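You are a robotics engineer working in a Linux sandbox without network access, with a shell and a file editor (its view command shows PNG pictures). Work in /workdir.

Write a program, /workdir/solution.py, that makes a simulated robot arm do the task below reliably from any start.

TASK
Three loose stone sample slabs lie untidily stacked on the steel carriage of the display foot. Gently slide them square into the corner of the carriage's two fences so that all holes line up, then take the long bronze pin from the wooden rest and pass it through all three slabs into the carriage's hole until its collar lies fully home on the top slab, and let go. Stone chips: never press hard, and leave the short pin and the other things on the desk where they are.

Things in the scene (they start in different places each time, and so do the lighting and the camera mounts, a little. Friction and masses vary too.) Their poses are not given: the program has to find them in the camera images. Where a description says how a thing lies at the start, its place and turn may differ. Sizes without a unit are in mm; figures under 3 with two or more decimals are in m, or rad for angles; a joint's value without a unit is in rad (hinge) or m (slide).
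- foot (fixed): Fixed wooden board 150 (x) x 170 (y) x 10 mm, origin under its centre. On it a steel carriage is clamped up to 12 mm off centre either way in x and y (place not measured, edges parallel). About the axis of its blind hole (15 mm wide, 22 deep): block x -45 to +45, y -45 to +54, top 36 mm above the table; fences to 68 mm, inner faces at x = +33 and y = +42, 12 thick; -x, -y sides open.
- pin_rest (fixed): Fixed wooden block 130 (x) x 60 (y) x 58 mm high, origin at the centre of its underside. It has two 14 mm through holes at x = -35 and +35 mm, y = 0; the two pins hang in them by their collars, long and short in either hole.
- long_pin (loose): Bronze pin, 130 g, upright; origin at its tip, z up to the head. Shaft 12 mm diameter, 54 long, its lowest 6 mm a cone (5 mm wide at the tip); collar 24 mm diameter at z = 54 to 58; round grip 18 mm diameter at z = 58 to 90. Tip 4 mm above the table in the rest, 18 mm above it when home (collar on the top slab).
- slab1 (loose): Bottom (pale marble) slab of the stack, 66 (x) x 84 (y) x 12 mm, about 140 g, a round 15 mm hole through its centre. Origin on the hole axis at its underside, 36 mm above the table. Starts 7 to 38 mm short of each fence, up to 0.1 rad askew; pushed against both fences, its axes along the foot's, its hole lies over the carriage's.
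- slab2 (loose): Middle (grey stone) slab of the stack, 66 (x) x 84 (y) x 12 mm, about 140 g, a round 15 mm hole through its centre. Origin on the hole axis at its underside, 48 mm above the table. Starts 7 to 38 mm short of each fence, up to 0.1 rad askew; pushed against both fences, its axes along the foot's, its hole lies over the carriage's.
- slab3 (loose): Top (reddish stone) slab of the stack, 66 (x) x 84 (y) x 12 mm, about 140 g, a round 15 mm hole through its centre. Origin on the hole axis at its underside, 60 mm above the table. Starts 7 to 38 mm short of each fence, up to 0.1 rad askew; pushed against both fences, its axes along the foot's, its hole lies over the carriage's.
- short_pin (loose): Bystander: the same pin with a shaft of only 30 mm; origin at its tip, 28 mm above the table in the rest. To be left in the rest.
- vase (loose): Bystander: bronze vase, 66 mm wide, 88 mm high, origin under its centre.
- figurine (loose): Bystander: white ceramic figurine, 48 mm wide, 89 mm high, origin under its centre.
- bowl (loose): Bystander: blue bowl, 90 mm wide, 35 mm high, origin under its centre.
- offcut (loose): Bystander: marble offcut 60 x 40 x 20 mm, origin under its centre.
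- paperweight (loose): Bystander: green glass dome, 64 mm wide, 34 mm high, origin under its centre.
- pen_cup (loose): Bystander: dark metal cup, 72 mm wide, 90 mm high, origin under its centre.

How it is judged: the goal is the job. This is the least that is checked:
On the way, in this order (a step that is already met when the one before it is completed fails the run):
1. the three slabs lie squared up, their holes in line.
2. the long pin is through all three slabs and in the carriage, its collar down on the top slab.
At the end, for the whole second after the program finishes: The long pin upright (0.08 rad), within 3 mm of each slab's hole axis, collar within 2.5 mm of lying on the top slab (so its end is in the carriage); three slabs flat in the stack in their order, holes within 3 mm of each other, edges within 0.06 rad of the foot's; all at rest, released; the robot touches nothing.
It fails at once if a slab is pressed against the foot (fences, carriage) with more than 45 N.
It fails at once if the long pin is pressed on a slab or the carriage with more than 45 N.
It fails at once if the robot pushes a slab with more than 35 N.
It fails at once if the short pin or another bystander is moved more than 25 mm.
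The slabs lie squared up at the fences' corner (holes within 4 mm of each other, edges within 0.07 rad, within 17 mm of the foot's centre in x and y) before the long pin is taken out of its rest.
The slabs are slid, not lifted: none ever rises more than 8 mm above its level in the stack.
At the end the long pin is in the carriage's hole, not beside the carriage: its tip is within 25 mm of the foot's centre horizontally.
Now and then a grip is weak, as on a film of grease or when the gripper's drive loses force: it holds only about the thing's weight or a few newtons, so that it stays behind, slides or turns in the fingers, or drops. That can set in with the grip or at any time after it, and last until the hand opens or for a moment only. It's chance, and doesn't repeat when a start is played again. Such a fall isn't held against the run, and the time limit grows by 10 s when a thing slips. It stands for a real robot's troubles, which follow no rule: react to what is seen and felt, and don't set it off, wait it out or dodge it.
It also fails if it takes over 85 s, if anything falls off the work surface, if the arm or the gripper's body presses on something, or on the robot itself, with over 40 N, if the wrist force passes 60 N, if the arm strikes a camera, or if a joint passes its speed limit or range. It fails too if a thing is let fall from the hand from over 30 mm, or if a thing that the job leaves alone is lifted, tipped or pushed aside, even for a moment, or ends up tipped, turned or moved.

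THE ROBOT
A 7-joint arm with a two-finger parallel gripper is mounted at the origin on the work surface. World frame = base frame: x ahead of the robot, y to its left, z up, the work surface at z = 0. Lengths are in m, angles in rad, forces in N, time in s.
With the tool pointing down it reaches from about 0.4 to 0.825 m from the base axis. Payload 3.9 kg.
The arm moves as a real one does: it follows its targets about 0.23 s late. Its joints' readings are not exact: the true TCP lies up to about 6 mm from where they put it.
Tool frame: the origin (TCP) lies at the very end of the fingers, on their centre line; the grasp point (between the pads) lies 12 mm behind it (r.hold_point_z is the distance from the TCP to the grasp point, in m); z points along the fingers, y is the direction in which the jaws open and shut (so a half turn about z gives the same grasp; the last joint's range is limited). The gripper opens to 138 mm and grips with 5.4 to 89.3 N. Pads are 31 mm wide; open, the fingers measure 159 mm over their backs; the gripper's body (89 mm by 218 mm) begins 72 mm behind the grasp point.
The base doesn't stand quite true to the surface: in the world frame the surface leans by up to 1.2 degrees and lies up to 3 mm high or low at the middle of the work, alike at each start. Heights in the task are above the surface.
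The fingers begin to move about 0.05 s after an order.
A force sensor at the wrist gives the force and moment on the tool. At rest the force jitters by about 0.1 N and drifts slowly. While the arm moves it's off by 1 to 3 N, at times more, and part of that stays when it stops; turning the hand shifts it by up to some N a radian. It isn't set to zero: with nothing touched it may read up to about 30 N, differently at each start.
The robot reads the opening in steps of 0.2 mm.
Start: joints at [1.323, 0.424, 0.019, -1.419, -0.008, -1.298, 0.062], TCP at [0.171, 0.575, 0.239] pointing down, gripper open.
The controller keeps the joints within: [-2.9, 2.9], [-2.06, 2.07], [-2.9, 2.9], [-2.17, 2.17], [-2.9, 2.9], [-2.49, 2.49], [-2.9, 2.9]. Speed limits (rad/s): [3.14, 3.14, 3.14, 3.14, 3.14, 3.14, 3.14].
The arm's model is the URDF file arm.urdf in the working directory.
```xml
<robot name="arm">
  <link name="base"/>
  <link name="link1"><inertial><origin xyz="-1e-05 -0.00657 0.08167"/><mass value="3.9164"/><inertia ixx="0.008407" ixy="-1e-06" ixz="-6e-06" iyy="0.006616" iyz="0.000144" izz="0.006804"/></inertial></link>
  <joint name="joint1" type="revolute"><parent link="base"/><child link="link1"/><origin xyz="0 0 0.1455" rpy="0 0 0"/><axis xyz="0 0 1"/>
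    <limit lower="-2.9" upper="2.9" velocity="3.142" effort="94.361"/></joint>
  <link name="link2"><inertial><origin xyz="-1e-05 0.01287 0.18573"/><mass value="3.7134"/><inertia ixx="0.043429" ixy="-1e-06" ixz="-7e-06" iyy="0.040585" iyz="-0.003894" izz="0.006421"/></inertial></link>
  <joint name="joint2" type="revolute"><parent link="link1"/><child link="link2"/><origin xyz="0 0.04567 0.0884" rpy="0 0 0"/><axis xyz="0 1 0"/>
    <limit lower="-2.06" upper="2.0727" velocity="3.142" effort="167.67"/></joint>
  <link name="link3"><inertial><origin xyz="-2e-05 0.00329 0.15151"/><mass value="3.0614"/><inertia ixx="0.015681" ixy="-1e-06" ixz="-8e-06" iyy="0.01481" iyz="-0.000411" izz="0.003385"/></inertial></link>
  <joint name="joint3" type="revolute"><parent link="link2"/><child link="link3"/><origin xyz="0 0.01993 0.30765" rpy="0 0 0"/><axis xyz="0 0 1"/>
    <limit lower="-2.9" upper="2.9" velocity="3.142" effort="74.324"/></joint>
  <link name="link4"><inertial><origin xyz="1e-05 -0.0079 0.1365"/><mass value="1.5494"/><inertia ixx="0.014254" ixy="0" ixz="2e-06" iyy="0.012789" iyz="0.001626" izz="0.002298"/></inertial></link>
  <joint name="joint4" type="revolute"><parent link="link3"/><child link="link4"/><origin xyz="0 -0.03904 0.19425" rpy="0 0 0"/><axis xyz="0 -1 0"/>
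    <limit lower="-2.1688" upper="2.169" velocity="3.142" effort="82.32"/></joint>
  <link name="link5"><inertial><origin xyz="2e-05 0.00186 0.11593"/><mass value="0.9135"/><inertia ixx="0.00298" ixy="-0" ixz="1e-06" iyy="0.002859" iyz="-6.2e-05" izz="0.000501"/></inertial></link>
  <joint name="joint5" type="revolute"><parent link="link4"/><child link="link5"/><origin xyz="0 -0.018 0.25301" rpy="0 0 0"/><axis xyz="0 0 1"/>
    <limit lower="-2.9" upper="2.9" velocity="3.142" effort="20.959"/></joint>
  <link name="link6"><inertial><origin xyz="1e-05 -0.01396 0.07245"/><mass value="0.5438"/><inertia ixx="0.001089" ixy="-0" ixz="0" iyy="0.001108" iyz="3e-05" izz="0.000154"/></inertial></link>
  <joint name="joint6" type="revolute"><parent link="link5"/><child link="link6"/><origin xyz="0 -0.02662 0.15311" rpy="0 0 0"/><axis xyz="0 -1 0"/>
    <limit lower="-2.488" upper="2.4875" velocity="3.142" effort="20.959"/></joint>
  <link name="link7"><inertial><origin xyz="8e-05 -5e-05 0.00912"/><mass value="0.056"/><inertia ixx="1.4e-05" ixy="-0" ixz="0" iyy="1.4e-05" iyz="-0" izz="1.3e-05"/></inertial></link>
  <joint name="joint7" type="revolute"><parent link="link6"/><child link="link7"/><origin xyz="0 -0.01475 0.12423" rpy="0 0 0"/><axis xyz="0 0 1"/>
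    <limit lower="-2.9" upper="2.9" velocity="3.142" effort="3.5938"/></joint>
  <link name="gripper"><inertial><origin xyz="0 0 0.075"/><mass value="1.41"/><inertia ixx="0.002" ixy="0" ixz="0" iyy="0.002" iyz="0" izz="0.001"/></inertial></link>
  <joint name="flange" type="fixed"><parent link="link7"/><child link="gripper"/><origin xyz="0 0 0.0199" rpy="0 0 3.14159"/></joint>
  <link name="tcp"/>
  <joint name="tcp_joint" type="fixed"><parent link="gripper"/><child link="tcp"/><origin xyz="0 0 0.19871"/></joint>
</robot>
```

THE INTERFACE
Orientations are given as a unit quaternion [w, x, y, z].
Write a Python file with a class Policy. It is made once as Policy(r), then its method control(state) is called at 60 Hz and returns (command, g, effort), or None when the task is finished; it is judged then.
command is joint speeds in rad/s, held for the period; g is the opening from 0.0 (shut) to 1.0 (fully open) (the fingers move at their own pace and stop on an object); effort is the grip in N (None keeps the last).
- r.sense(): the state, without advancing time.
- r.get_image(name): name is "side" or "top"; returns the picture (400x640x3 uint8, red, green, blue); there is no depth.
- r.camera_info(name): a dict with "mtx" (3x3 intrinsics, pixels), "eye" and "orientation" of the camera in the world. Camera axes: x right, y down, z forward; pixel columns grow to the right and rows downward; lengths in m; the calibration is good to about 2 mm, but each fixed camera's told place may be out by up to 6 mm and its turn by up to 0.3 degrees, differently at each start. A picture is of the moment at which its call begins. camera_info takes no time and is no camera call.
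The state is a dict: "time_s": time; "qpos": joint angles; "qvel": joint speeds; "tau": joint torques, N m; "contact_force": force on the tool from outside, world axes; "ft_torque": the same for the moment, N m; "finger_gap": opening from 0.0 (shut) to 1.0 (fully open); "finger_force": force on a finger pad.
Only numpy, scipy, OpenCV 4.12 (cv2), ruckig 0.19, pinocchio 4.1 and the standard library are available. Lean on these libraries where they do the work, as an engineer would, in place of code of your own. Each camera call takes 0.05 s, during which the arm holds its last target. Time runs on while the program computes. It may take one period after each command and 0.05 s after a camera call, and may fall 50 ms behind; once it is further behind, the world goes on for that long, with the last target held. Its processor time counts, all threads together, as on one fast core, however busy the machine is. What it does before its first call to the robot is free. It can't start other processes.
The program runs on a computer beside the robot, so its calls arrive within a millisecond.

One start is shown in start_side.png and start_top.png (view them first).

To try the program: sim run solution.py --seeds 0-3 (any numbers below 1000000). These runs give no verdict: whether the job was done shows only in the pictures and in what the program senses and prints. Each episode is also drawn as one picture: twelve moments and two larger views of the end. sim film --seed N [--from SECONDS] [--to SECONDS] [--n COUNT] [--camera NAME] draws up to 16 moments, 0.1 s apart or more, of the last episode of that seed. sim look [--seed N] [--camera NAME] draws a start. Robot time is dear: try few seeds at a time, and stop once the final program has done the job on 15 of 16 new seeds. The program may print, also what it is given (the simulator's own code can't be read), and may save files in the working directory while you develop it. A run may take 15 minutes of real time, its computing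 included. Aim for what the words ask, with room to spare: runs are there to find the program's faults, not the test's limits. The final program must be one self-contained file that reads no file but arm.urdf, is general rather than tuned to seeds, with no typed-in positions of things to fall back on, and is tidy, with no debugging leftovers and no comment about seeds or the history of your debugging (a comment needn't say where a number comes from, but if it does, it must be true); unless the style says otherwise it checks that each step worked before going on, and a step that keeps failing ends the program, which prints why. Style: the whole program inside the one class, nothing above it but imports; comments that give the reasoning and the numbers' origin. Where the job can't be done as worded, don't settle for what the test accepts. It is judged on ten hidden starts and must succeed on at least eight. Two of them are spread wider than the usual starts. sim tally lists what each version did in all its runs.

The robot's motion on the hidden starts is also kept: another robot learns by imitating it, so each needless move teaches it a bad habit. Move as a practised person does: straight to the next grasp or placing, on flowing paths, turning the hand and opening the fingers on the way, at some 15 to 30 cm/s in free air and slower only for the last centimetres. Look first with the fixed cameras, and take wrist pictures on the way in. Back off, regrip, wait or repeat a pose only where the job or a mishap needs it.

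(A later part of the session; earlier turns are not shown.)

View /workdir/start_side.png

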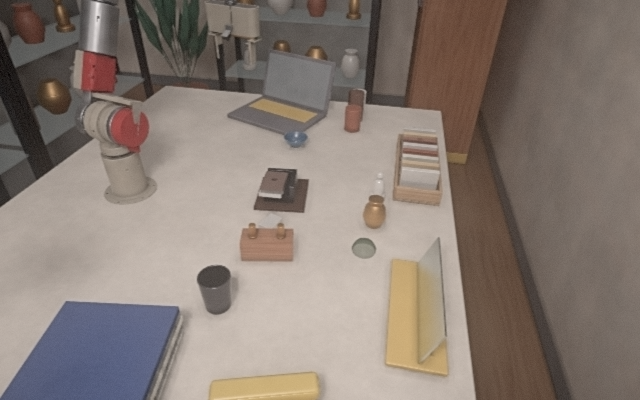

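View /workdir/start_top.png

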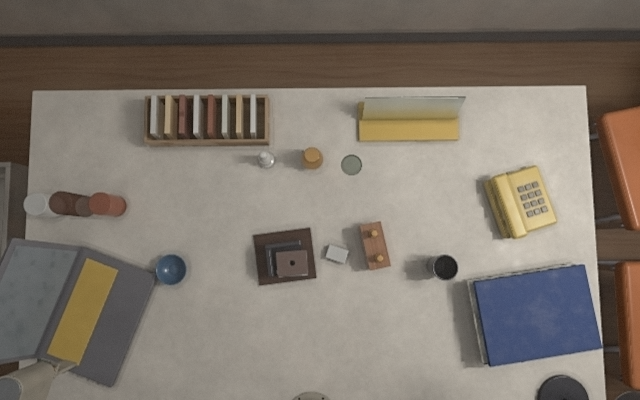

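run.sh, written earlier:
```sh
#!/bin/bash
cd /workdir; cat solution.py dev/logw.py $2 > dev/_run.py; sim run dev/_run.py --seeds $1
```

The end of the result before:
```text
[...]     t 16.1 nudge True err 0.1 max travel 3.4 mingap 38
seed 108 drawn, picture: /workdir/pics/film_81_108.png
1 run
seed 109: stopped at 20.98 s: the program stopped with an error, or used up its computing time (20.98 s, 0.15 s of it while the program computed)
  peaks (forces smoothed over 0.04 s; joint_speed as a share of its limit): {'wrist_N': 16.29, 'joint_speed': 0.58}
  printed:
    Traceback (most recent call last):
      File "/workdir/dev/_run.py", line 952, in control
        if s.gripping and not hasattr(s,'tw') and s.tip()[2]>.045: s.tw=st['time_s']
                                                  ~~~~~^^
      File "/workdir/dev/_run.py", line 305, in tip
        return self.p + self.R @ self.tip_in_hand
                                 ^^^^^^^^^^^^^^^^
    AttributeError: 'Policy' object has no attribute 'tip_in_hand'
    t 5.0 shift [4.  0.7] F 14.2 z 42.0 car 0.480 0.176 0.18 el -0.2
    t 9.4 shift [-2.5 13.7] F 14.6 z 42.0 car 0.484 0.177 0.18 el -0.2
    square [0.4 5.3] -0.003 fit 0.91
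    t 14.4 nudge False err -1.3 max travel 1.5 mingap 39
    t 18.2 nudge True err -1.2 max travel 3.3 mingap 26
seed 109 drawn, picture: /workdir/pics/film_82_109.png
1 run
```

```bash
cd /workdir; python3 - <<'E'
import pickle,numpy as np,glob
np.set_printoptions(precision=3,suppress=True,linewidth=200)
for f in sorted(glob.glob('runs/s_2198*.pkl')+glob.glob('runs/s_2199*.pkl')):
    L,p=pickle.load(open(f,'rb'))
    g=(L[:,15]==0)&(L[:,0]>12)&(L[:,6]>.05)
    i=np.where(g&(L[:,13]*138<10)&(np.roll(L[:,13],1)*138>=10))[0]
    print(f,L.shape,'T %.1f'%L[-1,0],[(round(L[k,0],1),L[k,4:7]) for k in i])
    for k in i:
        print(np.c_[L[k-150:k+10:6,0],L[k-150:k+10:6,4:7],L[k-150:k+10:6,13]*138,L[k-150:k+10:6,14]])
E
grep -l "fall" /tmp/bash_jobs.*/*/stdout | head -20; grep -h -B3 -A6 "122" /tmp/bash_jobs.*/*/stdout | grep -i -B3 -A6 "fall\|fell" | head -40
```

```text
runs/s_219852_24189.pkl (1254, 30) T 21.2 []
runs/s_219858_24187.pkl (1404, 30) T 23.7 []
runs/s_219863_24188.pkl (1352, 30) T 22.9 []
runs/s_219863_24191.pkl (1626, 30) T 27.4 []
runs/s_219890_24964.pkl (1380, 30) T 23.3 []
runs/s_219909_25047.pkl (1729, 30) T 29.1 []
runs/s_219910_25334.pkl (1545, 30) T 26.1 []
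runs/s_219916_25337.pkl (1191, 30) T 20.1 [(np.float64(20.1), array([ 0.619, -0.234,  0.097]))]
[[17.633  0.614 -0.229  0.063 46.018  0.   ]
 [17.733  0.614 -0.23   0.062 46.018  0.   ]
 [17.833  0.614 -0.23   0.062 46.018  0.   ]
 [17.933  0.613 -0.231  0.061 46.018  0.   ]
 [18.033  0.614 -0.231  0.061 46.018  0.   ]
 [18.133  0.615 -0.232  0.061 46.018  0.   ]
 [18.233  0.616 -0.232  0.061 46.018  0.   ]
 [18.333  0.617 -0.232  0.061 46.018  0.   ]
 [18.433  0.617 -0.232  0.062 46.018  0.   ]
 [18.533  0.619 -0.233  0.063 46.018  0.   ]
 [18.633  0.619 -0.233  0.063 46.018  0.   ]
 [18.733  0.62  -0.233  0.064 46.018  0.   ]
 [18.833  0.62  -0.233  0.064 46.018  0.   ]
 [18.933  0.62  -0.233  0.064 46.018  0.   ]
 [19.033  0.62  -0.233  0.064 46.018  0.   ]
 [19.133  0.62  -0.232  0.064 46.018  0.   ]
 [19.233  0.62  -0.233  0.064 46.018  0.   ]
 [19.333  0.62  -0.233  0.064 36.855  0.   ]
 [19.433  0.619 -0.236  0.065 17.308 30.014]
 [19.533  0.619 -0.236  0.064 17.308 30.009]
 [19.633  0.619 -0.236  0.064 17.715 12.693]
 [19.733  0.618 -0.236  0.064 17.919  6.695]
 [19.833  0.617 -0.236  0.066 17.919  6.632]
 [19.933  0.618 -0.236  0.074 17.919  6.63 ]
 [20.033  0.619 -0.235  0.083 17.715  6.619]
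 [20.133  0.619 -0.234  0.097  9.774  0.   ]]
```

```bash
cd /workdir; grep -l "seed 12" /tmp/bash_jobs.*/*/stdout | xargs -I{} sh -c 'echo == {}; head -120 {}' | head -170
```

```bash
cd /workdir; python3 - <<'E'
import cv2,numpy as np
ims=[cv2.imread(f'pics/film_49_{s}.png')[675:,:] for s in range(12,20)]
ims=[cv2.resize(i,None,fx=.8,fy=.8) for i in ims]
cv2.imwrite('y.png',np.vstack([np.hstack(ims[i:i+2]) for i in range(0,8,2)]))
import pickle,glob
for f in sorted(glob.glob('runs/s_2198*.pkl')+glob.glob('runs/s_2199*.pkl')):
    L,p=pickle.load(open(f,'rb'))
    g=np.where((L[:,15]==0)&(L[:,0]>12)&(L[:,6]>.05)&(L[:,13]*138<20))[0]
    print(f,'T %.1f'%L[-1,0],'end',L[-1,4:7].round(3),L[-1,13]*138, 'gap',(L[g,13].min()*138,L[g[-1],0],L[g[-1],6],L[g[5:],14].min()) if len(g)>5 else None)
E
```

View /workdir/y.png

```text
runs/s_219852_24189.pkl T 21.2 end [0.644 0.094 0.162] 50.09044919319668 gap (np.float64(17.307675534234626), np.float64(20.15), np.float64(0.09089820379760181), np.float64(19.922932300250977))
runs/s_219858_24187.pkl T 23.7 end [0.418 0.286 0.161] 50.09044919319668 gap (np.float64(17.307675534234626), np.float64(22.6), np.float64(0.07724953977489118), np.float64(19.870323005718472))
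runs/s_219863_24188.pkl T 22.9 end [0.523 0.19  0.161] 50.09044919319668 gap (np.float64(17.307675534234626), np.float64(21.7333), np.float64(0.07882165011538665), np.float64(19.972291588783264))
runs/s_219863_24191.pkl T 27.4 end [ 0.495 -0.206  0.162] 50.09044919319668 gap (np.float64(17.307675534234626), np.float64(26.3417), np.float64(0.08980185877483778), np.float64(19.958930611610413))
runs/s_219890_24964.pkl T 23.3 end [ 0.451 -0.08   0.162] 50.09044919319668 gap (np.float64(17.511295246402096), np.float64(22.4667), np.float64(0.13140212360882816), np.float64(19.754981487931218))
runs/s_219909_25047.pkl T 29.1 end [ 0.474 -0.233  0.161] 50.09044919319668 gap (np.float64(17.307675534234626), np.float64(28.0167), np.float64(0.077859780615103), np.float64(19.86906236037612))
runs/s_219910_25334.pkl T 26.1 end [0.611 0.181 0.161] 50.09044919319668 gap (np.float64(17.307675534234626), np.float64(25.0167), np.float64(0.07755280152803457), np.float64(19.90869976580143))
runs/s_219916_25337.pkl T 20.1 end [ 0.619 -0.234  0.097] 9.773746184038377 gap (np.float64(9.773746184038377), np.float64(20.1333), np.float64(0.09674663981976041), np.float64(0.0))
```

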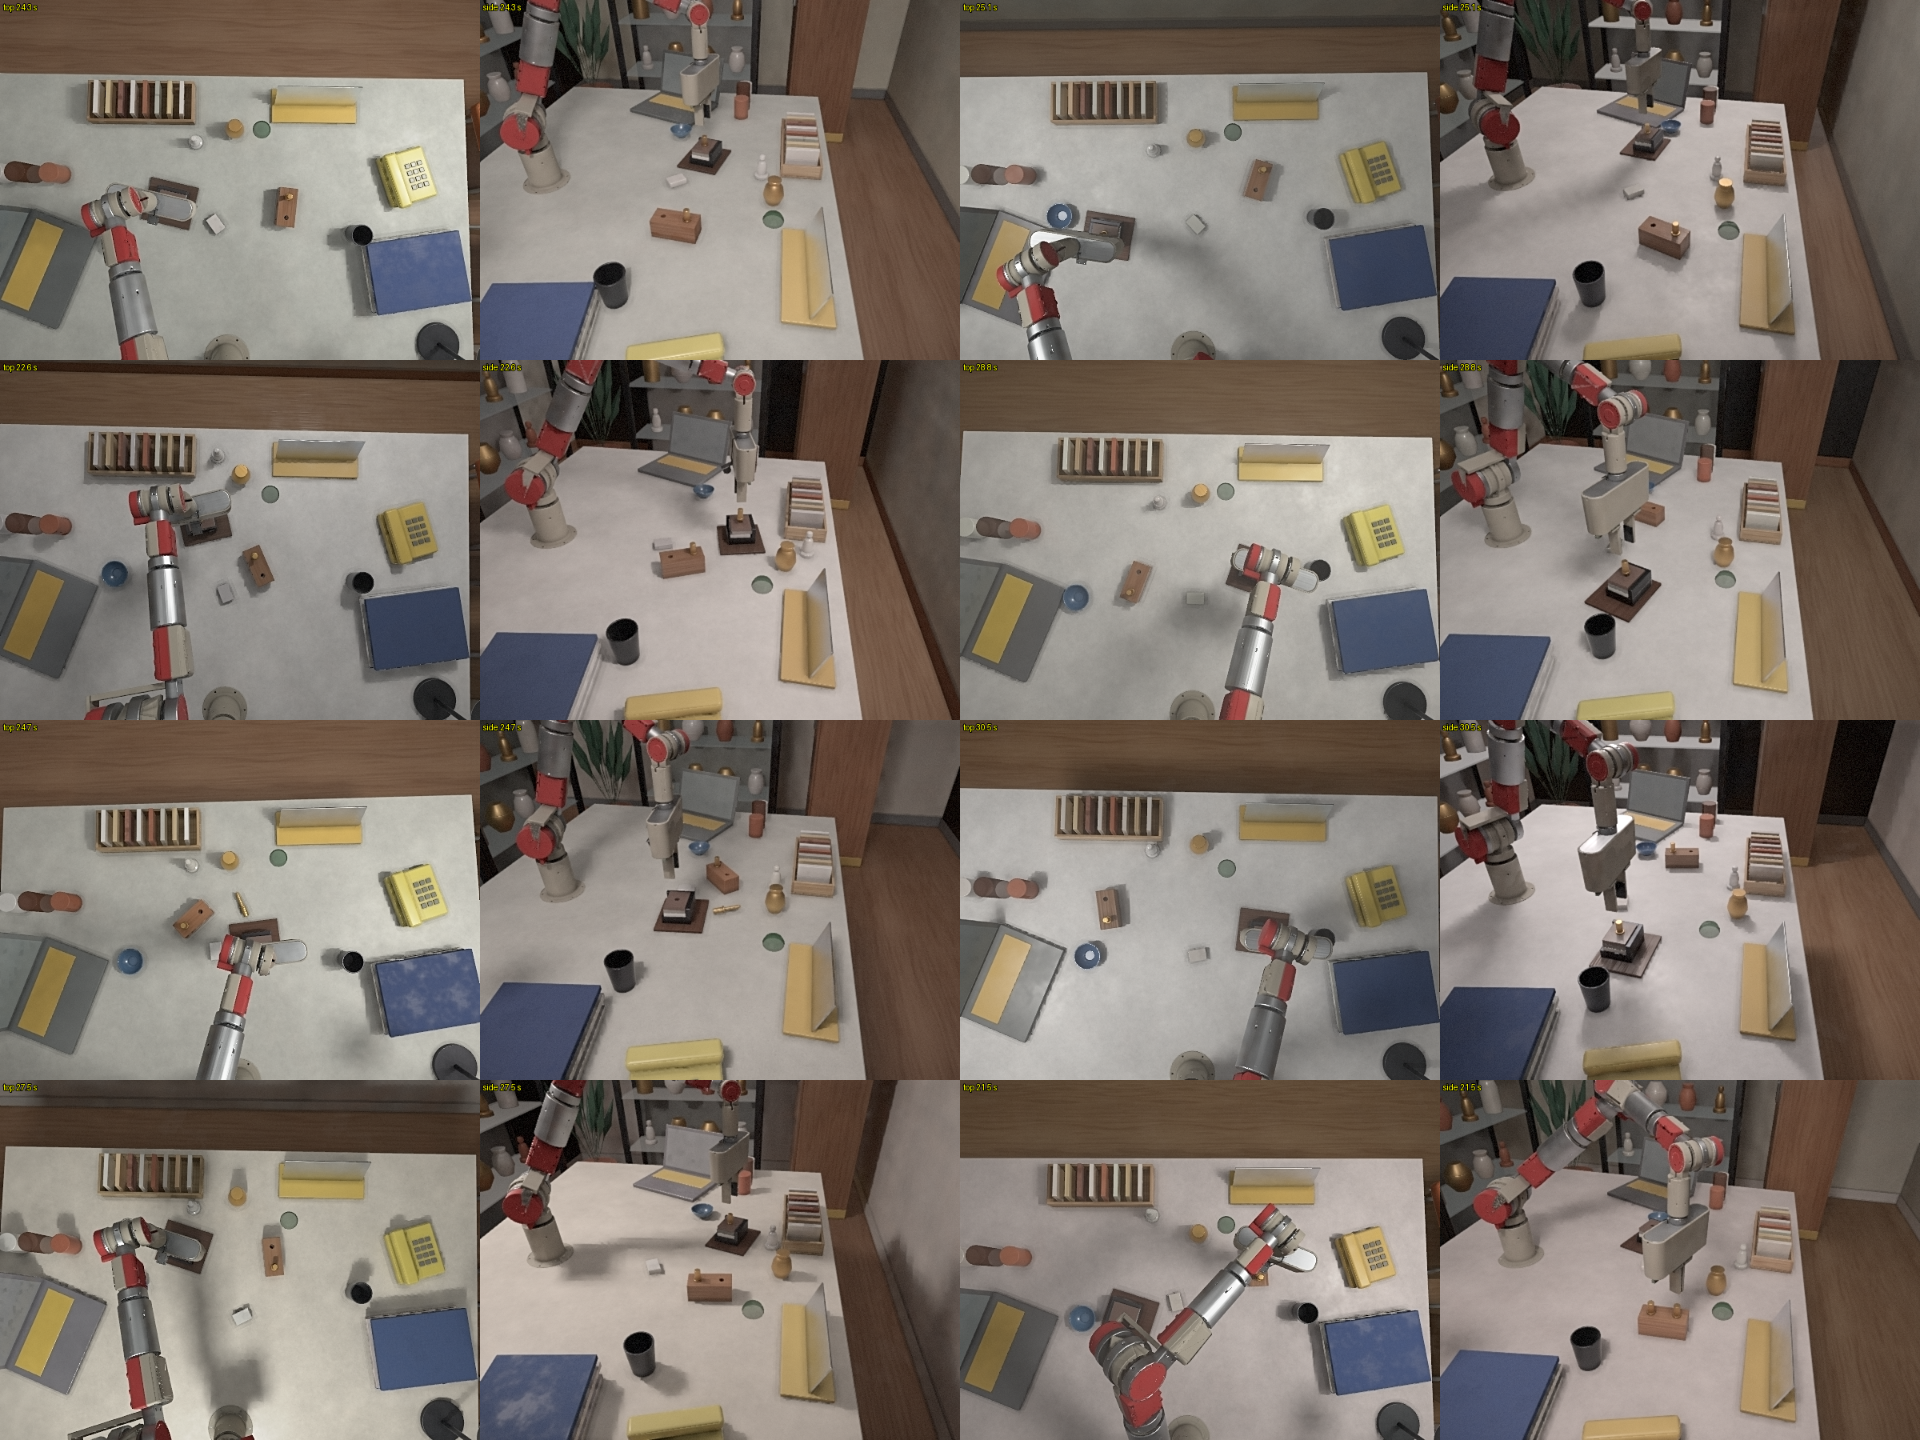

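```bash
cd /workdir; PYTHONPATH=dev python3 - <<'E'
s=open('solution.py').read()
def rep(a,b):
    global s
    assert s.count(a)==1,a
    s=s.replace(a,b)
rep('''        self.opening = 0.046
        yield from self.move(xy=collar,''','''        self.opening, self.tip_in_hand = 0.046, np.zeros(3)
        yield from self.move(xy=collar,''')
rep('''        if self.tip_in_hand[2] > self.SHAFT and np.linalg.norm((self.p - self.long_pin)[:2]) < 0.015 and self.p[2] < 0.14:
            return''','''        # A pin that was held upright and lost this low over its hole in the rest has slid back into it.
        over_rest = np.linalg.norm((self.p - self.long_pin)[:2]) < 0.015 and self.p[2] < 0.14
        if over_rest and self.tip_in_hand[2] > self.SHAFT:
            return''')
open('solution.py','w').write(s)
E
awk 'length>120{print FILENAME": "FNR": "length}' solution.py; python3 -m pyflakes solution.py 2>&1 | head
dev/run.sh 108 dev/weak.py; dev/run.sh 109 dev/stay.py
```

```text
solution.py: 571: 121
solution.py: 700: 121
solution.py: 708: 121
seed 108: ran (31.28 s, 0.13 s of it while the program computed)
  peaks (forces smoothed over 0.04 s; joint_speed as a share of its limit): {'wrist_N': 16.88, 'joint_speed': 0.58}
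  printed:
    t 6.1 shift [-1.7  0.2] F 14.1 z 41.8 car 0.527 -0.203 -0.10 el 0.0
    t 10.5 shift [0.6 5.3] F 15.8 z 42.7 car 0.525 -0.203 -0.10 el 0.0
    square [0.9 0.1] -0.000 fit 1.00
    t 16.1 nudge True err 0.1 max travel 3.4 mingap 38
    t 23.6 held 0.85 [-4.   0.4 -8. ] tilt -0.05
    t 29.0 feed True True entry [-0.2 -0.  73.9] seat [-0.9  0.3  8.7] Fmax [1.7 1.2 9.6]
    t 29.8 standing 1 0.91 [ -2.9  -0.9 -19. ]
    The pin is home.
    log runs/s_222718_29282.pkl room 0.14
seed 108 drawn, picture: /workdir/pics/film_83_108.png
1 run
seed 109: ran (32.76 s, 0.14 s of it while the program computed)
  peaks (forces smoothed over 0.04 s; joint_speed as a share of its limit): {'wrist_N': 21.43, 'joint_speed': 0.58}
  printed:
    t 5.0 shift [4.  0.7] F 14.1 z 42.0 car 0.480 0.176 0.18 el -0.2
    t 9.6 shift [-2.7 14.5] F 20.2 z 42.6 car 0.484 0.177 0.18 el -0.2
    square [0.5 5.3] -0.002 fit 0.89
    t 14.6 nudge False err -0.9 max travel 1.5 mingap 40
    t 18.3 nudge True err -1.1 max travel 3.2 mingap 26
    t 26.7 held 0.95 [0. 0. 8.] tilt 0.00
    t 30.4 feed True True entry [ 0.2  0.1 74. ] seat [ 2.  -0.2 23.6] Fmax [ 1.7  0.9 10.3]
    t 31.3 standing 0.0 0.93 [  1.9   0.5 -20. ]
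    The pin is home.
    log runs/s_222811_30054.pkl room 0.07
seed 109 drawn, picture: /workdir/pics/film_84_109.png
1 run
```

```bash
cd /workdir; cat dev/views.py; python3 - <<'E'
import pickle,numpy as np
np.set_printoptions(precision=1,suppress=True,linewidth=200)
for f,a,b in (('runs/s_222718_29282.pkl',17.5,30),('runs/s_222811_30054.pkl',20,27)):
    L,p=pickle.load(open(f,'rb'))
    m=np.where((L[:,0]>a)&(L[:,0]<b))[0][::12]
    print(np.c_[L[m,0],L[m,4:7]*1e3,L[m,7:10],L[m,13]*138,L[m,14],L[m,15]*138])
E
```

```text
import sys,pickle,cv2,numpy as np
def pr(c,P): p=(np.asarray(P)-c[1])@c[0].T;return p[...,:2]/p[...,2:]
rows=[]
for f in sys.argv[1:]:
    L,P=pickle.load(open(f,'rb'));row=[]
    for c,im,cams,(p,R),t,a in P[-4:]:
        u=pr(cams[c],[*a['carriage'][:2],.1])
        T=cv2.resize(cv2.getRectSubPix(im[...,::-1].copy(),(60,80),tuple(map(float,u))),None,fx=4,fy=4,interpolation=cv2.INTER_CUBIC)
        T=np.clip(T*1.2,0,255).astype(np.uint8);cv2.putText(T,'%s %.1f'%(f[-9:-4],t),(2,12),0,.45,(0,255,0));row.append(T)
    rows.append(np.hstack(row))
if len(rows)%2: rows.append(rows[0]*0)
cv2.imwrite('y.png',np.vstack([np.hstack(rows[i:i+2]) for i in range(0,len(rows),2)]))
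[[  17.5  482.5  105.3   60.7    5.3    3.9   -8.    46.     0.    46. ]
 [  17.7  485.   106.    62.3    5.3    3.8   -8.6   46.     0.    46. ]
 [  17.9  486.7  106.5   63.4    5.2    4.2   -8.    46.     0.    46. ]
 [  18.1  487.2  106.6   63.8    4.9    3.8   -8.2   46.     0.    46. ]
 [  18.3  487.4  106.7   63.9    5.     3.9   -8.3   46.     0.    46. ]
 [  18.5  487.4  106.7   63.9    5.     3.6   -8.    43.2    0.    35.4]
 [  18.7  487.5  106.7   63.9    5.     3.8   -8.1   27.9    0.    19.4]
 [  18.9  489.   101.4   64.2    6.1    2.8   -9.    17.9    5.4    0. ]
 [  19.1  488.8  102.7   64.1    6.     3.8   -9.1   17.9    5.4    0. ]
 [  19.3  488.8  102.7   64.1    6.     3.9   -9.2   17.3   40.1   38. ]
 [  19.5  488.3  103.    64.1    5.6    4.    -8.6   37.1    0.    38. ]
 [  19.7  488.3  103.1   64.1    5.2    3.8   -8.6   45.4    0.    46. ]
 [  19.9  487.5  106.9   64.1    5.1    3.6   -8.2   46.     0.    43.4]
 [  20.1  486.6  111.3   64.1    4.5    6.3   -8.4   35.8    1.    27.4]
 [  20.3  488.2  103.6   64.1    5.4    1.4   -8.3   20.     0.    11.4]
 [  20.5  488.5  103.1   64.2    5.8    1.9   -8.8   17.3   40.     0. ]
 [  20.7  488.   102.2   65.8    7.5    4.6  -11.7   17.3   40.     0. ]
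 [  20.9  488.   102.3   80.6    6.3    4.   -10.    17.3   40.     0. ]
 [  21.1  487.8  102.4   99.2    6.2    3.9  -11.3   17.3   40.     0. ]
 [  21.3  487.   102.4  135.9    5.5    4.1   -9.7   17.3   40.     0. ]
 [  21.5  487.6  103.2  172.4    5.5    4.1   -9.4   17.3   40.     0. ]
 [  21.7  487.4  103.9  184.2    4.5    7.2   -9.2   17.3   40.     0. ]
 [  21.9  491.7   78.7  185.     5.1    4.5   -9.9   17.3   40.     0. ]
 [  22.1  496.7   36.   185.1    5.     4.7   -9.6   17.3   40.     0. ]
 [  22.3  503.3  -18.9  188.1    4.4    4.4  -10.6   17.3   40.     0. ]
 [  22.5  510.   -75.   188.4    6.5    4.9  -10.2   17.3   40.     0. ]
 [  22.7  516.5 -130.3  188.4    5.8    5.1   -8.1   17.3   40.     0. ]
 [  22.9  518.2 -180.1  188.5    4.6    1.8  -10.2   17.3   40.     0. ]
 [  23.1  520.2 -198.4  178.6    4.7    3.1  -10.    17.3   40.     0. ]
 [  23.3  531.6 -192.8  166.6    6.6    4.4  -10.5   17.3   40.     0. ]
 [  23.5  528.1 -193.7  163.1    5.1    3.2   -9.4   17.3   40.     0. ]
 [  23.8  525.  -199.1  162.4    5.     3.7   -9.7   17.3   40.     0. ]
 [  24.   524.9 -199.9  158.2    5.5    2.9  -10.7   17.3   40.     0. ]
 [  24.2  523.  -196.8  159.9    3.9    3.6   -9.4   17.3   40.     0. ]
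 [  24.4  524.9 -196.9  161.5    4.9    3.5   -9.6   17.3   40.     0. ]
 [  24.6  525.3 -197.3  162.     4.8    3.5   -9.8   17.3   40.     0. ]
 [  24.8  525.6 -197.6  159.6    5.     4.2   -9.8   17.3   40.     0. ]
 [  25.   525.4 -197.9  149.5    5.     4.    -9.6   17.3   40.     0. ]
 [  25.2  525.5 -197.8  141.2    5.6    3.5   -9.6   17.3   40.     0. ]
 [  25.4  525.5 -197.8  136.8    4.9    3.9   -9.7   17.3   40.     0. ]
 [  25.6  525.5 -197.7  133.     4.9    4.1   -9.6   17.3   40.     0. ]
 [  25.8  525.4 -197.7  129.4    4.9    3.7   -9.4   17.3   40.     0. ]
 [  26.   525.  -197.4  123.8    4.     3.    -9.3   17.3   40.     0. ]
 [  26.2  525.  -197.1  116.8    3.7    3.7   -9.    17.3   40.     0. ]
 [  26.4  524.7 -197.   109.8    4.1    2.7   -8.7   17.3   40.     0. ]
 [  26.6  524.6 -197.   103.1    4.     2.5   -9.5   17.3   40.     0. ]
 [  26.8  524.5 -197.    99.9    4.3    2.7   -8.4   17.3   40.     0. ]
 [  27.   524.2 -197.2   97.4    4.6    3.5   -9.1   17.3   40.     0. ]
 [  27.2  523.9 -197.6   95.     5.     3.5   -9.2   17.3   40.     0. ]
 [  27.4  523.8 -197.7   92.6    5.3    3.4   -9.5   17.3   40.     0. ]
 [  27.6  524.  -197.3   90.1    5.     3.6   -9.3   17.3   40.     0. ]
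 [  27.8  524.  -197.3   87.7    4.6    3.4   -9.4   17.3   40.     0. ]
 [  28.   524.  -197.2   85.3    5.1    3.3   -9.2   17.3   40.     0. ]
 [  28.2  524.1 -197.2   83.     5.4    3.1   -9.7   17.3   40.     0. ]
 [  28.4  524.2 -197.3   80.5    5.     3.2   -9.2   17.3   40.     0. ]
 [  28.6  524.4 -197.3   78.4    4.5    3.8   -6.    17.3   40.     0. ]
 [  28.8  524.6 -197.4   78.2    3.4    4.7   -0.2   17.3   40.    50. ]
 [  29.   525.  -197.2   77.4    5.7    3.3   -9.    48.1    0.    50. ]
 [  29.2  523.8 -196.7   77.5    5.7    3.6   -8.3   49.9    0.    50. ]
 [  29.4  519.1 -195.2   91.9    4.8    2.7   -9.2   50.1    0.    50. ]
 [  29.6  520.8 -195.6  130.3    5.1    3.5   -7.4   50.1    0.    50. ]
 [  29.8  522.  -196.1  156.9    5.5    4.    -6.9   50.1    0.    50. ]]
[[  20.   674.4 -216.2   62.4   -2.4    3.5   -6.9   46.     0.    46. ]
 [  20.2  675.  -216.8   63.3   -2.3    3.5   -7.2   46.     0.    46. ]
 [  20.4  675.2 -217.    63.6   -2.6    3.4   -7.3   46.     0.    46. ]
 [  20.6  675.3 -217.    63.7   -2.6    3.3   -7.    46.     0.    44.7]
 [  20.8  675.3 -217.    63.7   -2.4    3.5   -7.2   37.1    0.    28.7]
 [  21.   675.3 -217.    63.7   -2.4    3.6   -7.2   21.2    0.    12.7]
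 [  21.2  675.2 -216.9   63.7   -2.3    3.5   -6.8   21.2    0.     0. ]
 [  21.4  675.3 -217.    63.7   -2.3    3.7   -7.3   22.     0.     0. ]
 [  21.6  675.3 -217.    63.8   -2.1    3.7   -7.3   29.9    0.    38. ]
 [  21.8  675.3 -217.2   63.7   -2.4    3.3   -7.3   40.7    0.    46. ]
 [  22.   675.2 -217.1   63.7   -2.3    3.3   -7.3   46.     0.    46. ]
 [  22.2  675.3 -217.1   63.8   -2.3    3.4   -7.2   46.     0.    46. ]
 [  22.4  675.3 -217.1   63.7   -2.4    3.1   -7.2   46.     0.    46. ]
 [  22.6  675.3 -217.1   63.7   -2.2    3.3   -7.2   46.     0.    46. ]
 [  22.8  675.3 -217.1   63.7   -2.1    3.    -7.2   44.     0.    36.7]
 [  23.   675.2 -217.1   63.7   -2.5    3.    -7.3   29.1    0.    20.7]
 [  23.2  675.2 -217.3   63.8   -2.     3.1   -7.2   17.3   40.     0. ]
 [  23.4  675.2 -217.3   63.8   -1.9    2.8   -7.4   17.3   40.     0. ]
 [  23.6  674.9 -217.2   69.6   -0.9    1.   -10.2   17.3   40.     0. ]
 [  23.8  675.  -217.1   86.3   -1.3    1.9   -8.9   17.3   40.     0. ]
 [  24.   674.8 -217.   110.2   -0.7    2.8  -10.8   17.3   40.     0. ]
 [  24.2  674.9 -216.1  151.4   -1.2    2.5   -8.8   17.3   40.     0. ]
 [  24.4  675.3 -216.5  180.3   -2.1    3.8   -7.4   17.3   40.     0. ]
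 [  24.6  673.  -210.3  188.1   -0.7    1.9   -6.8   17.3   40.     0. ]
 [  24.8  658.6 -180.5  186.9   -1.8    2.7   -7.7   17.3   40.     0. ]
 [  25.   636.5 -132.1  187.5   -1.     2.7   -7.4   17.3   40.     0. ]
 [  25.2  610.4  -75.7  188.1   -3.     3.5   -8.1   17.3   40.     0. ]
 [  25.4  583.9  -19.3  188.4   -2.7    2.9   -8.6   17.3   40.     0. ]
 [  25.6  557.4   37.4  188.7   -2.6    3.8   -8.3   17.3   40.     0. ]
 [  25.8  530.6   94.9  188.8   -1.7    4.6   -7.2   17.3   40.     0. ]
 [  26.   504.9  150.   188.8   -3.7    5.4   -8.9   17.3   40.     0. ]
 [  26.2  488.3  182.6  188.    -3.5    4.1   -8.1   17.3   40.     0. ]
 [  26.4  484.1  192.5  176.1   -2.9    3.8   -8.3   17.3   40.     0. ]
 [  26.6  481.2  191.9  164.4   -3.3    3.3   -8.6   17.3   40.     0. ]
 [  26.9  481.2  192.1  162.4   -2.8    3.3   -8.3   17.3   40.     0. ]]
```

```bash
cd /workdir; python3 - <<'E'
s=open('solution.py').read()
def rep(a,b):
    global s
    assert s.count(a)==1,a
    s=s.replace(a,b)
rep('''self.bearing(self.outward))
        # Gently at first''','''self.bearing(self.outward))
        self.long_pin[:2] = self.tip()[:2]
        # Gently at first''')
rep('''        # The camera is good to about 3 mm sideways and 6 mm in height.
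        if score < 0.6 or (trust_touch and np.linalg.norm(shift[:2]) < 0.0045 and abs(shift[2]) < 0.0075):
            return 0.0
''','''        if trust_touch:
            # The camera errs by up to 4 mm sideways and 8 mm in height, and the collar stops a slide upwards.
            turned, slid = np.linalg.norm(shift[:2]) > 0.0045, shift[2] < -0.009
            shift = shift * [turned, turned, slid]
        if score < 0.6 or not shift.any():
            return 0.0
''')
rep('''            score, shift = self.match_pin("top", gain, tip, -along, np.cross(along, self.UP), (0, self.PIN_LENGTH), 0.02)
''','''            across = np.cross(along, self.UP)
            score, shift = self.match_pin("top", gain, tip, -along, across, (0, self.PIN_LENGTH), 0.02)
''')
rep('''        points = np.vstack([np.linspace(0.9 * a + 0.1 * b, 0.1 * a + 0.9 * b, 16) for a, b in zip(corners, corners[1:])])
''','''        points = np.vstack([a + np.outer(np.linspace(0.1, 0.9, 16), b - a) for a, b in zip(corners, corners[1:])])
''')
rep('''            profile = self.sample("top", feature, self.place(pose, points[:, None] + across[:, None] * normals[:, None]))
''','''            probes = points[:, None] + across[:, None] * normals[:, None]
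            profile = self.sample("top", feature, self.place(pose, probes))
''')
rep('''        self.gripping = self.felt_home = False
''','''        self.gripping = self.felt_home = False
        self.tip_in_hand, self.depth_doubt = np.zeros(3), self.FELT_DEPTH
''')
rep('''Measured: step and stop after''','''Typically step and stop come after''')
rep('''        and then on to a hard stop. Typically step and stop come after 0.7 and 2.6 mm for the long
        pin, 1.5 and 4.6 mm for the short. If `hasty`, a pin with no step by 1.2 mm is let go at
        once, which leans the short pin by only 3 degrees. A pin is called long only at its stop.
''','''        and then on to a hard stop. Measured: step and stop after 0.7 and 2.6 mm for the long
        pin, 1.5 and 4.6 mm for the short. If `hasty`, a pin with no step by 1.1 mm is let go at
        once, which leans the short pin by only 3 degrees. A pin is called long only at its stop.
''')
open('solution.py','w').write(s)
E
awk 'length>120{print FILENAME": "FNR": "length}' solution.py
sed -i 's/s.tip()\[2\]>.045/s.tip_in_hand.any() and s.tip()[2]>.04/' dev/stay.py
dev/run.sh 110 dev/stay.py; dev/run.sh 111-112 dev/drop.py
```

```text
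seed 110: ran (58.55 s, 0.42 s of it while the program computed)
  peaks (forces smoothed over 0.04 s; joint_speed as a share of its limit): {'wrist_N': 16.05, 'joint_speed': 0.58}
  printed:
    t 6.8 shift [8.8 2.9] F 14.2 z 42.0 car 0.607 -0.211 0.32 el 0.0
    t 10.8 shift [ 0.2 -0.5] F 14.1 z 43.2 car 0.616 -0.209 0.32 el 0.0
    square [-0.8 -0.6] -0.000 fit 0.97
    t 16.3 nudge False err 0.0 max travel 1.4 mingap 41
    t 19.9 nudge True err -0.1 max travel 3.2 mingap 28
    The pin has slipped from the fingers.
    t 27.0 lying (array([ 659.5, -239. ,   84. ]), np.float64(-1.11)) 0.83 [ 7.1 -9.9  0. ]
    The pin has slipped from the fingers.
    t 32.7 standing None 0.62 [ 27.5   5.1 -19. ]
    t 35.0 lying (array([ 659.1, -240.1,   84. ]), np.float64(-1.11)) 0.83 [ 6.7 -9.   0. ]
    The pin has slipped from the fingers.
    t 42.3 lying (array([ 658.2, -238.3,   84. ]), np.float64(-1.11)) 0.85 [ 5.8 -7.2  0. ]
    The pin has slipped from the fingers.
    t 49.7 lying (array([ 659.1, -240.1,   84. ]), np.float64(-1.11)) 0.84 [ 6.7 -9.   0. ]
    The pin has slipped from the fingers.
    t 57.0 lying (array([ 658.6, -239.2,   84. ]), np.float64(-1.11)) 0.84 [ 6.2 -8.1  0. ]
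    Giving up: the pin kept slipping or sticking
    log runs/s_223000_30859.pkl room 0.20
seed 110 drawn, picture: /workdir/pics/film_85_110.png
1 run
seed 111: ran (52.38 s, 0.1 s of it while the program computed)
  peaks (forces smoothed over 0.04 s; joint_speed as a share of its limit): {'wrist_N': 21.91, 'joint_speed': 0.64}
  printed:
    t 5.9 shift [0.7 0.1] F 14.4 z 42.0 car 0.480 -0.147 0.10 el 0.0
    t 10.3 shift [-1.1 10.1] F 20.2 z 43.0 car 0.480 -0.147 0.10 el 0.0
    square [-0.2  0.6] -0.001 fit 1.00
    t 16.0 nudge False err -3.9 max travel 1.6 mingap 33
    t 19.5 nudge True err -1.0 max travel 3.3 mingap 26
    The pin has slipped from the fingers.
    t 27.8 standing None 0.54 [ 26.5   9.  -13. ]
    t 29.6 lying (array([461.7,   5.7,  22. ]), np.float64(1.62)) 0.94 [-1.5  9.9  0. ]
    t 46.0 held 0.93 [-0.9 -0.3  8. ] tilt 0.00
    t 50.1 feed True True entry [-1.5 -1.  73.9] seat [-0.7 -0.6 20.6] Fmax [1.7 0.9 7.9]
    t 50.9 standing 1 0.96 [  0.9   0.3 -19. ]
    The pin is home.
    log runs/s_223104_31933.pkl room 0.07
seed 112: ran (65.16 s, 0.51 s of it while the program computed)
  peaks (forces smoothed over 0.04 s; joint_speed as a share of its limit): {'wrist_N': 16.22, 'joint_speed': 0.58}
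  printed:
    t 6.1 shift [ 1.9 -0.7] F 14.3 z 41.9 car 0.538 -0.250 -0.34 el 0.0
    t 9.6 shift [-1.4 -3.9] F 14.1 z 42.2 car 0.540 -0.251 -0.34 el 0.0
    square [ 1.2 -0.5] -0.000 fit 1.00
    t 16.0 nudge True err -3.2 max travel 3.3 mingap 30
    The pin has slipped from the fingers.
    t 22.4 standing None 0.48 [26.8  8.2  8. ]
    t 24.4 lying (array([542.7, -78.8,  12. ]), np.float64(1.55)) 0.90 [1.1 6.  0. ]
    The pin has slipped from the fingers.
    t 34.3 lying (array([546.1, -79. ,  12. ]), np.float64(1.48)) 0.90 [0.7 8.  0. ]
    The pin has slipped from the fingers.
    t 44.0 lying (array([549.1, -76.9,  12. ]), np.float64(1.48)) 0.89 [-0.3  8.1  0. ]
    The pin has slipped from the fingers.
    t 53.7 lying (array([550.7, -78.7,  12. ]), np.float64(1.55)) 0.90 [-0.9  6.   0. ]
    The pin has slipped from the fingers.
    t 63.6 lying (array([550.8, -78.7,  12. ]), np.float64(1.55)) 0.89 [-0.8  8.   0. ]
    Giving up: the pin kept slipping or sticking
    log runs/s_223112_31934.pkl room 0.16
seed 111 drawn, picture: /workdir/pics/film_87_111.png
seed 112 drawn, picture: /workdir/pics/film_87_112.png
2 run
```

View /workdir/pics/film_85_110.png

View /workdir/pics/film_87_112.png

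```bash
cd /workdir; python3 - <<'E'
import pickle,numpy as np
np.set_printoptions(precision=1,suppress=True,linewidth=200)
for f,a,b in (('runs/s_223000_30859.pkl',22.6,25),('runs/s_223112_31934.pkl',26,34)):
    L,p=pickle.load(open(f,'rb'))
    m=np.where((L[:,0]>a)&(L[:,0]<b))[0][::9]
    print(np.c_[L[m,0],L[m,4:7]*1e3,L[m,7:10],L[m,13]*138,L[m,14],L[m,15]*138])
    print([(x[0],round(x[4],1)) for x in p],p[-1][5])
E
```

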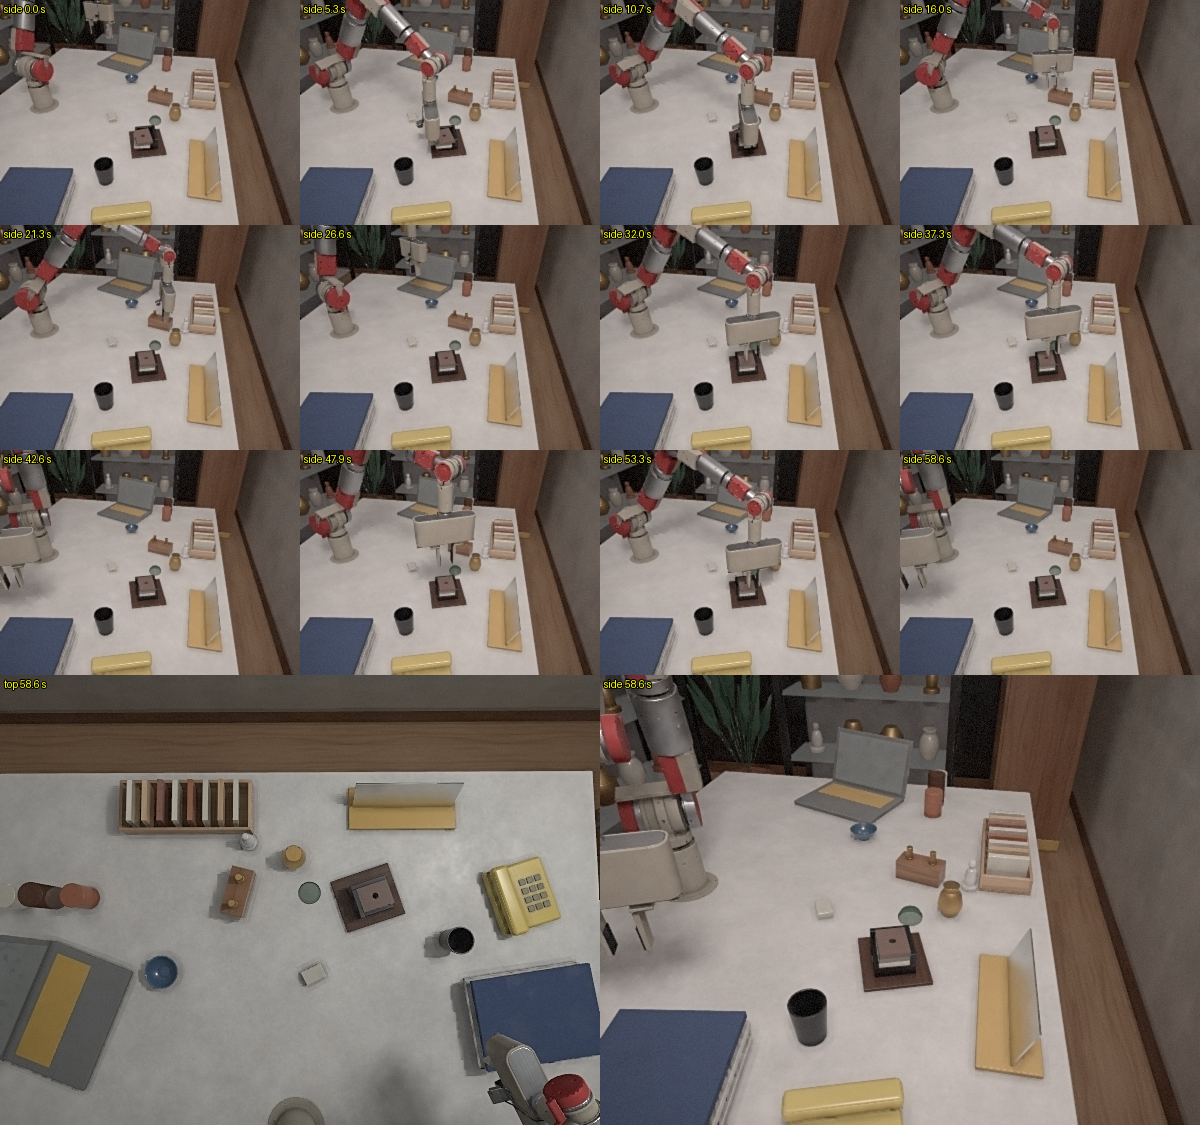

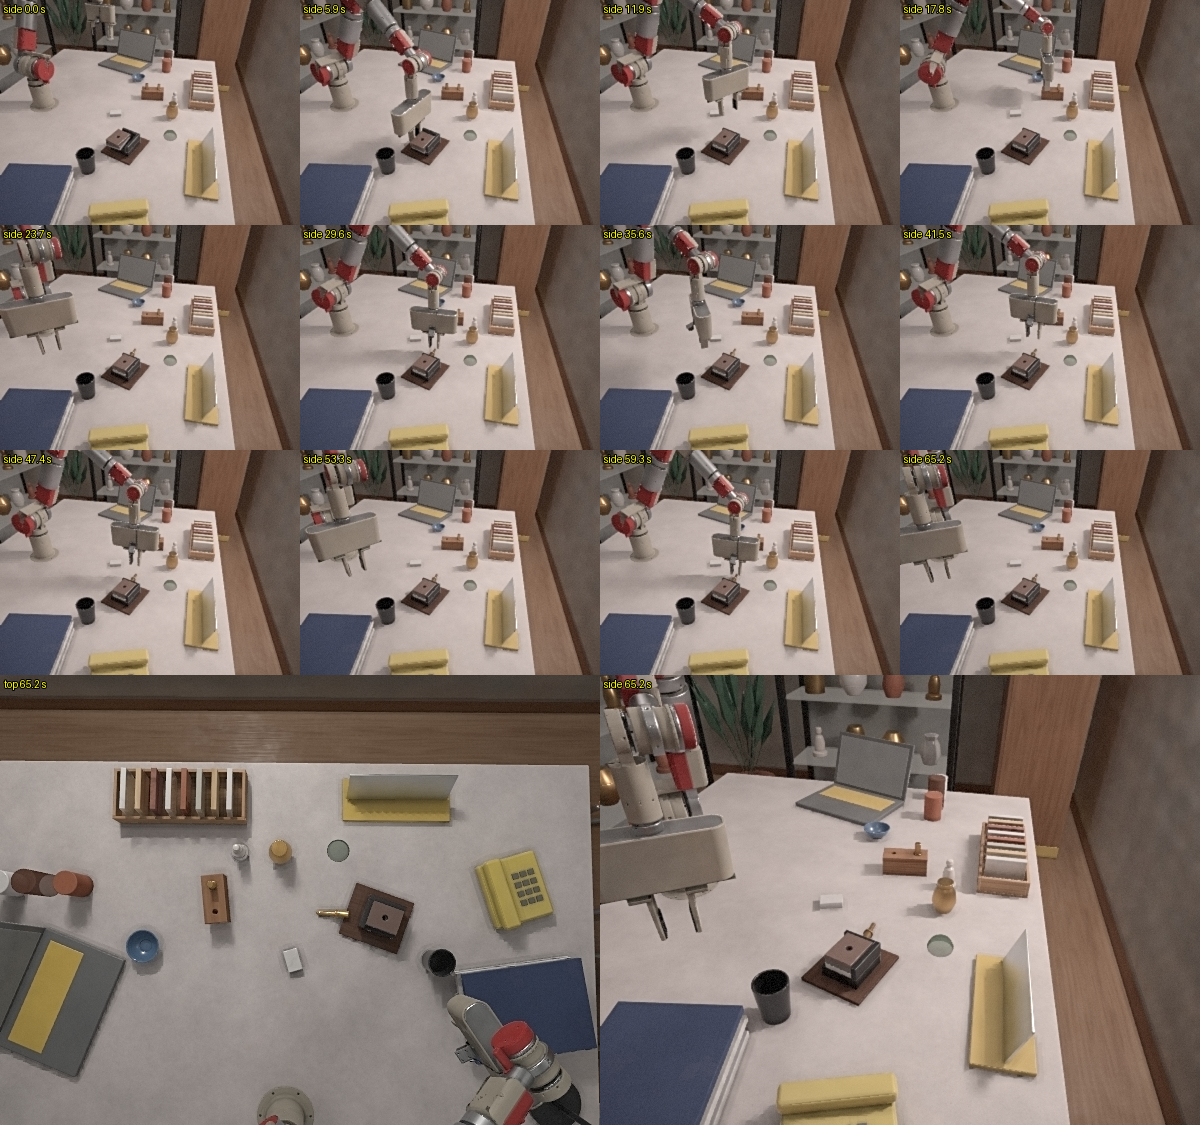

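```text
[[ 22.6 662.7 151.   63.7  -7.5  -2.7  -1.4  21.2   1.3  12.7]
 [ 22.8 663.4 148.3  63.8  -7.1  -0.8  -0.9  17.3  39.9   0. ]
 [ 22.9 663.4 148.4  63.8  -6.9  -1.   -2.9  17.3  39.9   0. ]
 [ 23.1 663.  148.8  66.   -4.6  -1.2  -6.4  17.3  39.9   0. ]
 [ 23.2 663.  149.   77.6  -6.   -0.7  -5.1  17.3  39.9   0. ]
 [ 23.4 662.9 149.1  90.2  -5.9  -0.7  -5.1  17.3  39.9   0. ]
 [ 23.5 662.7 149.1 108.5  -6.5  -0.2  -5.8  17.3  39.9   0. ]
 [ 23.7 662.5 148.8 138.9  -7.4  -0.4  -2.6  21.6   0.    0. ]
 [ 23.8 663.  148.9 167.9  -7.3  -0.6  -1.1  22.    0.    0. ]
 [ 24.  663.3 148.  182.8  -6.8  -0.5  -1.5   9.2   0.   46. ]
 [ 24.1 663.5 139.7 186.6  -7.3  -0.8  -3.   20.2   0.   46. ]
 [ 24.3 663.8 124.1 188.5  -7.2  -2.4  -1.9  44.4   0.   46. ]
 [ 24.4 662.6 108.7 187.2  -7.5  -1.   -2.1  46.    0.   46. ]
 [ 24.6 662.2  98.6 186.9  -7.1  -1.8  -1.9  46.    0.   46. ]
 [ 24.7 659.9 111.3 186.4  -6.7  -2.8  -3.   46.    0.   46. ]
 [ 24.9 658.3 125.5 186.4  -7.4   1.1  -3.   46.    0.   46. ]]
[('top', 0.0), ('top', 0.0), ('side', 0.0), ('top', 14.9), ('top', 27.0), ('side', 32.7), ('top', 35.0), ('top', 42.3), ('top', 49.7), ('top', 57.0), ('top', 57.0), ('side', 57.0)] {'carriage': array([ 0.6, -0.2,  0.3]), 'tip_in_hand': array([ 0.,  0., -0.]), 'long_pin': array([0.7, 0.1, 0.1]), 'rest': array([ 0.6,  0.2, -0.3]), 'foot': array([ 0.6, -0.2,  0.3])}
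[[  26.   446.6 -192.1  118.5    5.2   -0.3   -6.8   29.9    0.    30. ]
 [  26.2  478.8 -156.1  118.4    5.2   -0.3   -8.1   29.9    0.    30. ]
 [  26.3  510.4 -123.   118.2    7.1    0.4   -6.2   29.9    0.    30. ]
 [  26.5  531.2 -101.5  118.     7.4    0.9   -6.3   29.9    0.    30. ]
 [  26.6  541.2  -91.2  117.2    6.2    0.2   -6.4   29.9    0.    30. ]
 [  26.8  541.9  -90.8  110.9    4.4   -0.3   -5.8   29.9    0.    30. ]
 [  26.9  547.1  -92.   102.     5.8   -0.6   -6.4   29.9    0.    30. ]
 [  27.1  542.6  -93.2   99.7    6.1   -0.2   -6.    29.9    0.    30. ]
 [  27.2  544.1  -94.8   99.6    5.9   -0.7   -5.9   29.9    0.    30. ]
 [  27.4  543.2  -95.3   97.     6.     0.    -6.    29.9    0.    30. ]
 [  27.5  542.6  -95.3   92.6    5.4   -0.4   -6.2   29.9    0.    30. ]
 [  27.7  542.3  -95.3   88.     6.1   -0.8   -6.3   29.9    0.    30. ]
 [  27.8  542.2  -95.3   83.7    5.7   -0.6   -6.2   29.9    0.    30. ]
 [  28.   542.1  -95.3   79.4    5.3   -0.2   -6.    29.9    0.    30. ]
 [  28.1  542.1  -95.1   75.2    5.6   -0.8   -6.6   29.9    0.    30. ]
 [  28.3  542.2  -94.8   71.     5.9   -0.7   -6.1   29.9    0.    30. ]
 [  28.4  542.2  -94.6   66.8    5.7   -0.    -5.9   29.9    0.    30. ]
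 [  28.6  542.2  -94.6   62.6    5.8   -0.6   -6.4   29.9    0.    30. ]
 [  28.7  542.2  -94.6   58.4    5.7   -0.4   -6.2   29.9    0.    30. ]
 [  28.9  542.2  -94.5   54.2    5.6   -0.7   -6.3   29.9    0.    30. ]
 [  29.   542.2  -94.5   50.     5.4   -0.8   -6.    29.9    0.    30. ]
 [  29.2  542.2  -94.5   45.8    6.3   -0.6   -6.3   29.9    0.    30. ]
 [  29.3  542.2  -94.4   41.6    5.5   -0.2   -6.2   29.9    0.    30. ]
 [  29.5  542.2  -94.4   37.4    5.6   -0.7   -6.    29.9    0.    30. ]
 [  29.6  542.2  -94.4   33.2    6.1   -0.9   -6.1   29.9    0.    30. ]
 [  29.8  542.2  -94.4   29.     5.7   -0.2   -6.2   29.9    0.    30. ]
 [  29.9  542.2  -94.3   24.8    5.6   -0.8   -6.3   29.9    0.    30. ]
 [  30.1  542.2  -94.4   20.6    5.9   -0.4   -6.3   29.9    0.    30. ]
 [  30.2  542.2  -94.5   16.4    5.9   -0.6   -6.1   29.9    0.    30. ]
 [  30.4  542.2  -94.4   12.2    5.7   -0.6   -6.1   29.9    0.    30. ]
 [  30.5  542.   -94.4    9.8    5.4   -0.6   -6.1   29.5    0.    23.3]
 [  30.7  542.2  -94.4    9.7    5.7   -0.5   -6.3   19.8    0.    11.3]
 [  30.8  541.8  -94.4    9.7    6.    -0.6   -6.2    9.6   39.6   46. ]
 [  31.   541.8  -94.9    9.8    5.9   -0.7   -6.2   30.3    0.    46. ]
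 [  31.1  541.7  -95.3    9.8    5.8   -0.7   -6.    45.4    0.    46. ]
 [  31.3  541.5  -95.2    9.8    6.7   -0.8   -6.4   46.     0.    46. ]
 [  31.4  533.9  -94.8   19.3    5.    -0.8   -8.9   46.     0.    46. ]
 [  31.6  537.1  -96.6   46.8    6.2   -0.3   -6.6   46.     0.    46. ]
 [  31.7  537.6  -97.4   76.9    5.2   -0.8   -7.3   46.     0.    46. ]
 [  31.9  537.8  -97.7  107.     5.7   -1.6   -5.8   46.     0.    46. ]
 [  32.   538.2  -97.9  135.9    5.6   -0.1   -5.3   46.     0.    46. ]
 [  32.2  538.8  -98.1  155.5    6.2   -0.6   -5.1   46.     0.    46. ]
 [  32.3  540.1  -97.8  162.4    5.7   -0.8   -5.8   46.     0.    46. ]
 [  32.5  539.5  -97.3  165.3    5.9    0.3   -6.6   46.     0.    46. ]
 [  32.6  533.3  -99.3  178.4    6.5    3.8   -7.1   46.     0.    46. ]
 [  32.8  519.6 -121.   197.7    6.9   -1.1   -4.    46.     0.    46. ]
 [  32.9  494.7 -150.5  203.9    5.7    0.1   -6.4   46.     0.    46. ]
 [  33.1  468.  -183.1  204.2    6.4   -0.4   -6.1   46.     0.    46. ]
 [  33.2  442.8 -216.8  204.2    6.4   -1.5   -5.7   46.     0.    46. ]
 [  33.4  417.7 -250.5  204.3    5.3   -2.    -6.5   46.     0.    46. ]
 [  33.5  392.5 -284.1  204.3    5.8   -1.5   -4.9   46.     0.    46. ]
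 [  33.7  367.1 -317.5  203.9    5.1   -2.2   -4.9   46.     0.    46. ]
 [  33.8  338.  -348.7  203.7    6.1   -0.6   -5.6   46.     0.    46. ]
 [  34.   310.  -381.3  204.     5.8   -2.4   -5.4   46.     0.    46. ]]
[('top', 0.0), ('top', 0.0), ('side', 0.0), ('top', 13.8), ('side', 22.4), ('top', 24.4), ('top', 34.3), ('top', 44.0), ('top', 53.7), ('top', 63.6), ('top', 63.6), ('side', 63.6)] {'carriage': array([ 0.5, -0.3, -0.3]), 'tip_in_hand': array([ 0.,  0., -0.]), 'long_pin': array([0.5, 0.2, 0.1]), 'rest': array([0.6, 0.2, 0.1]), 'foot': array([ 0.5, -0.2, -0.3])}
```

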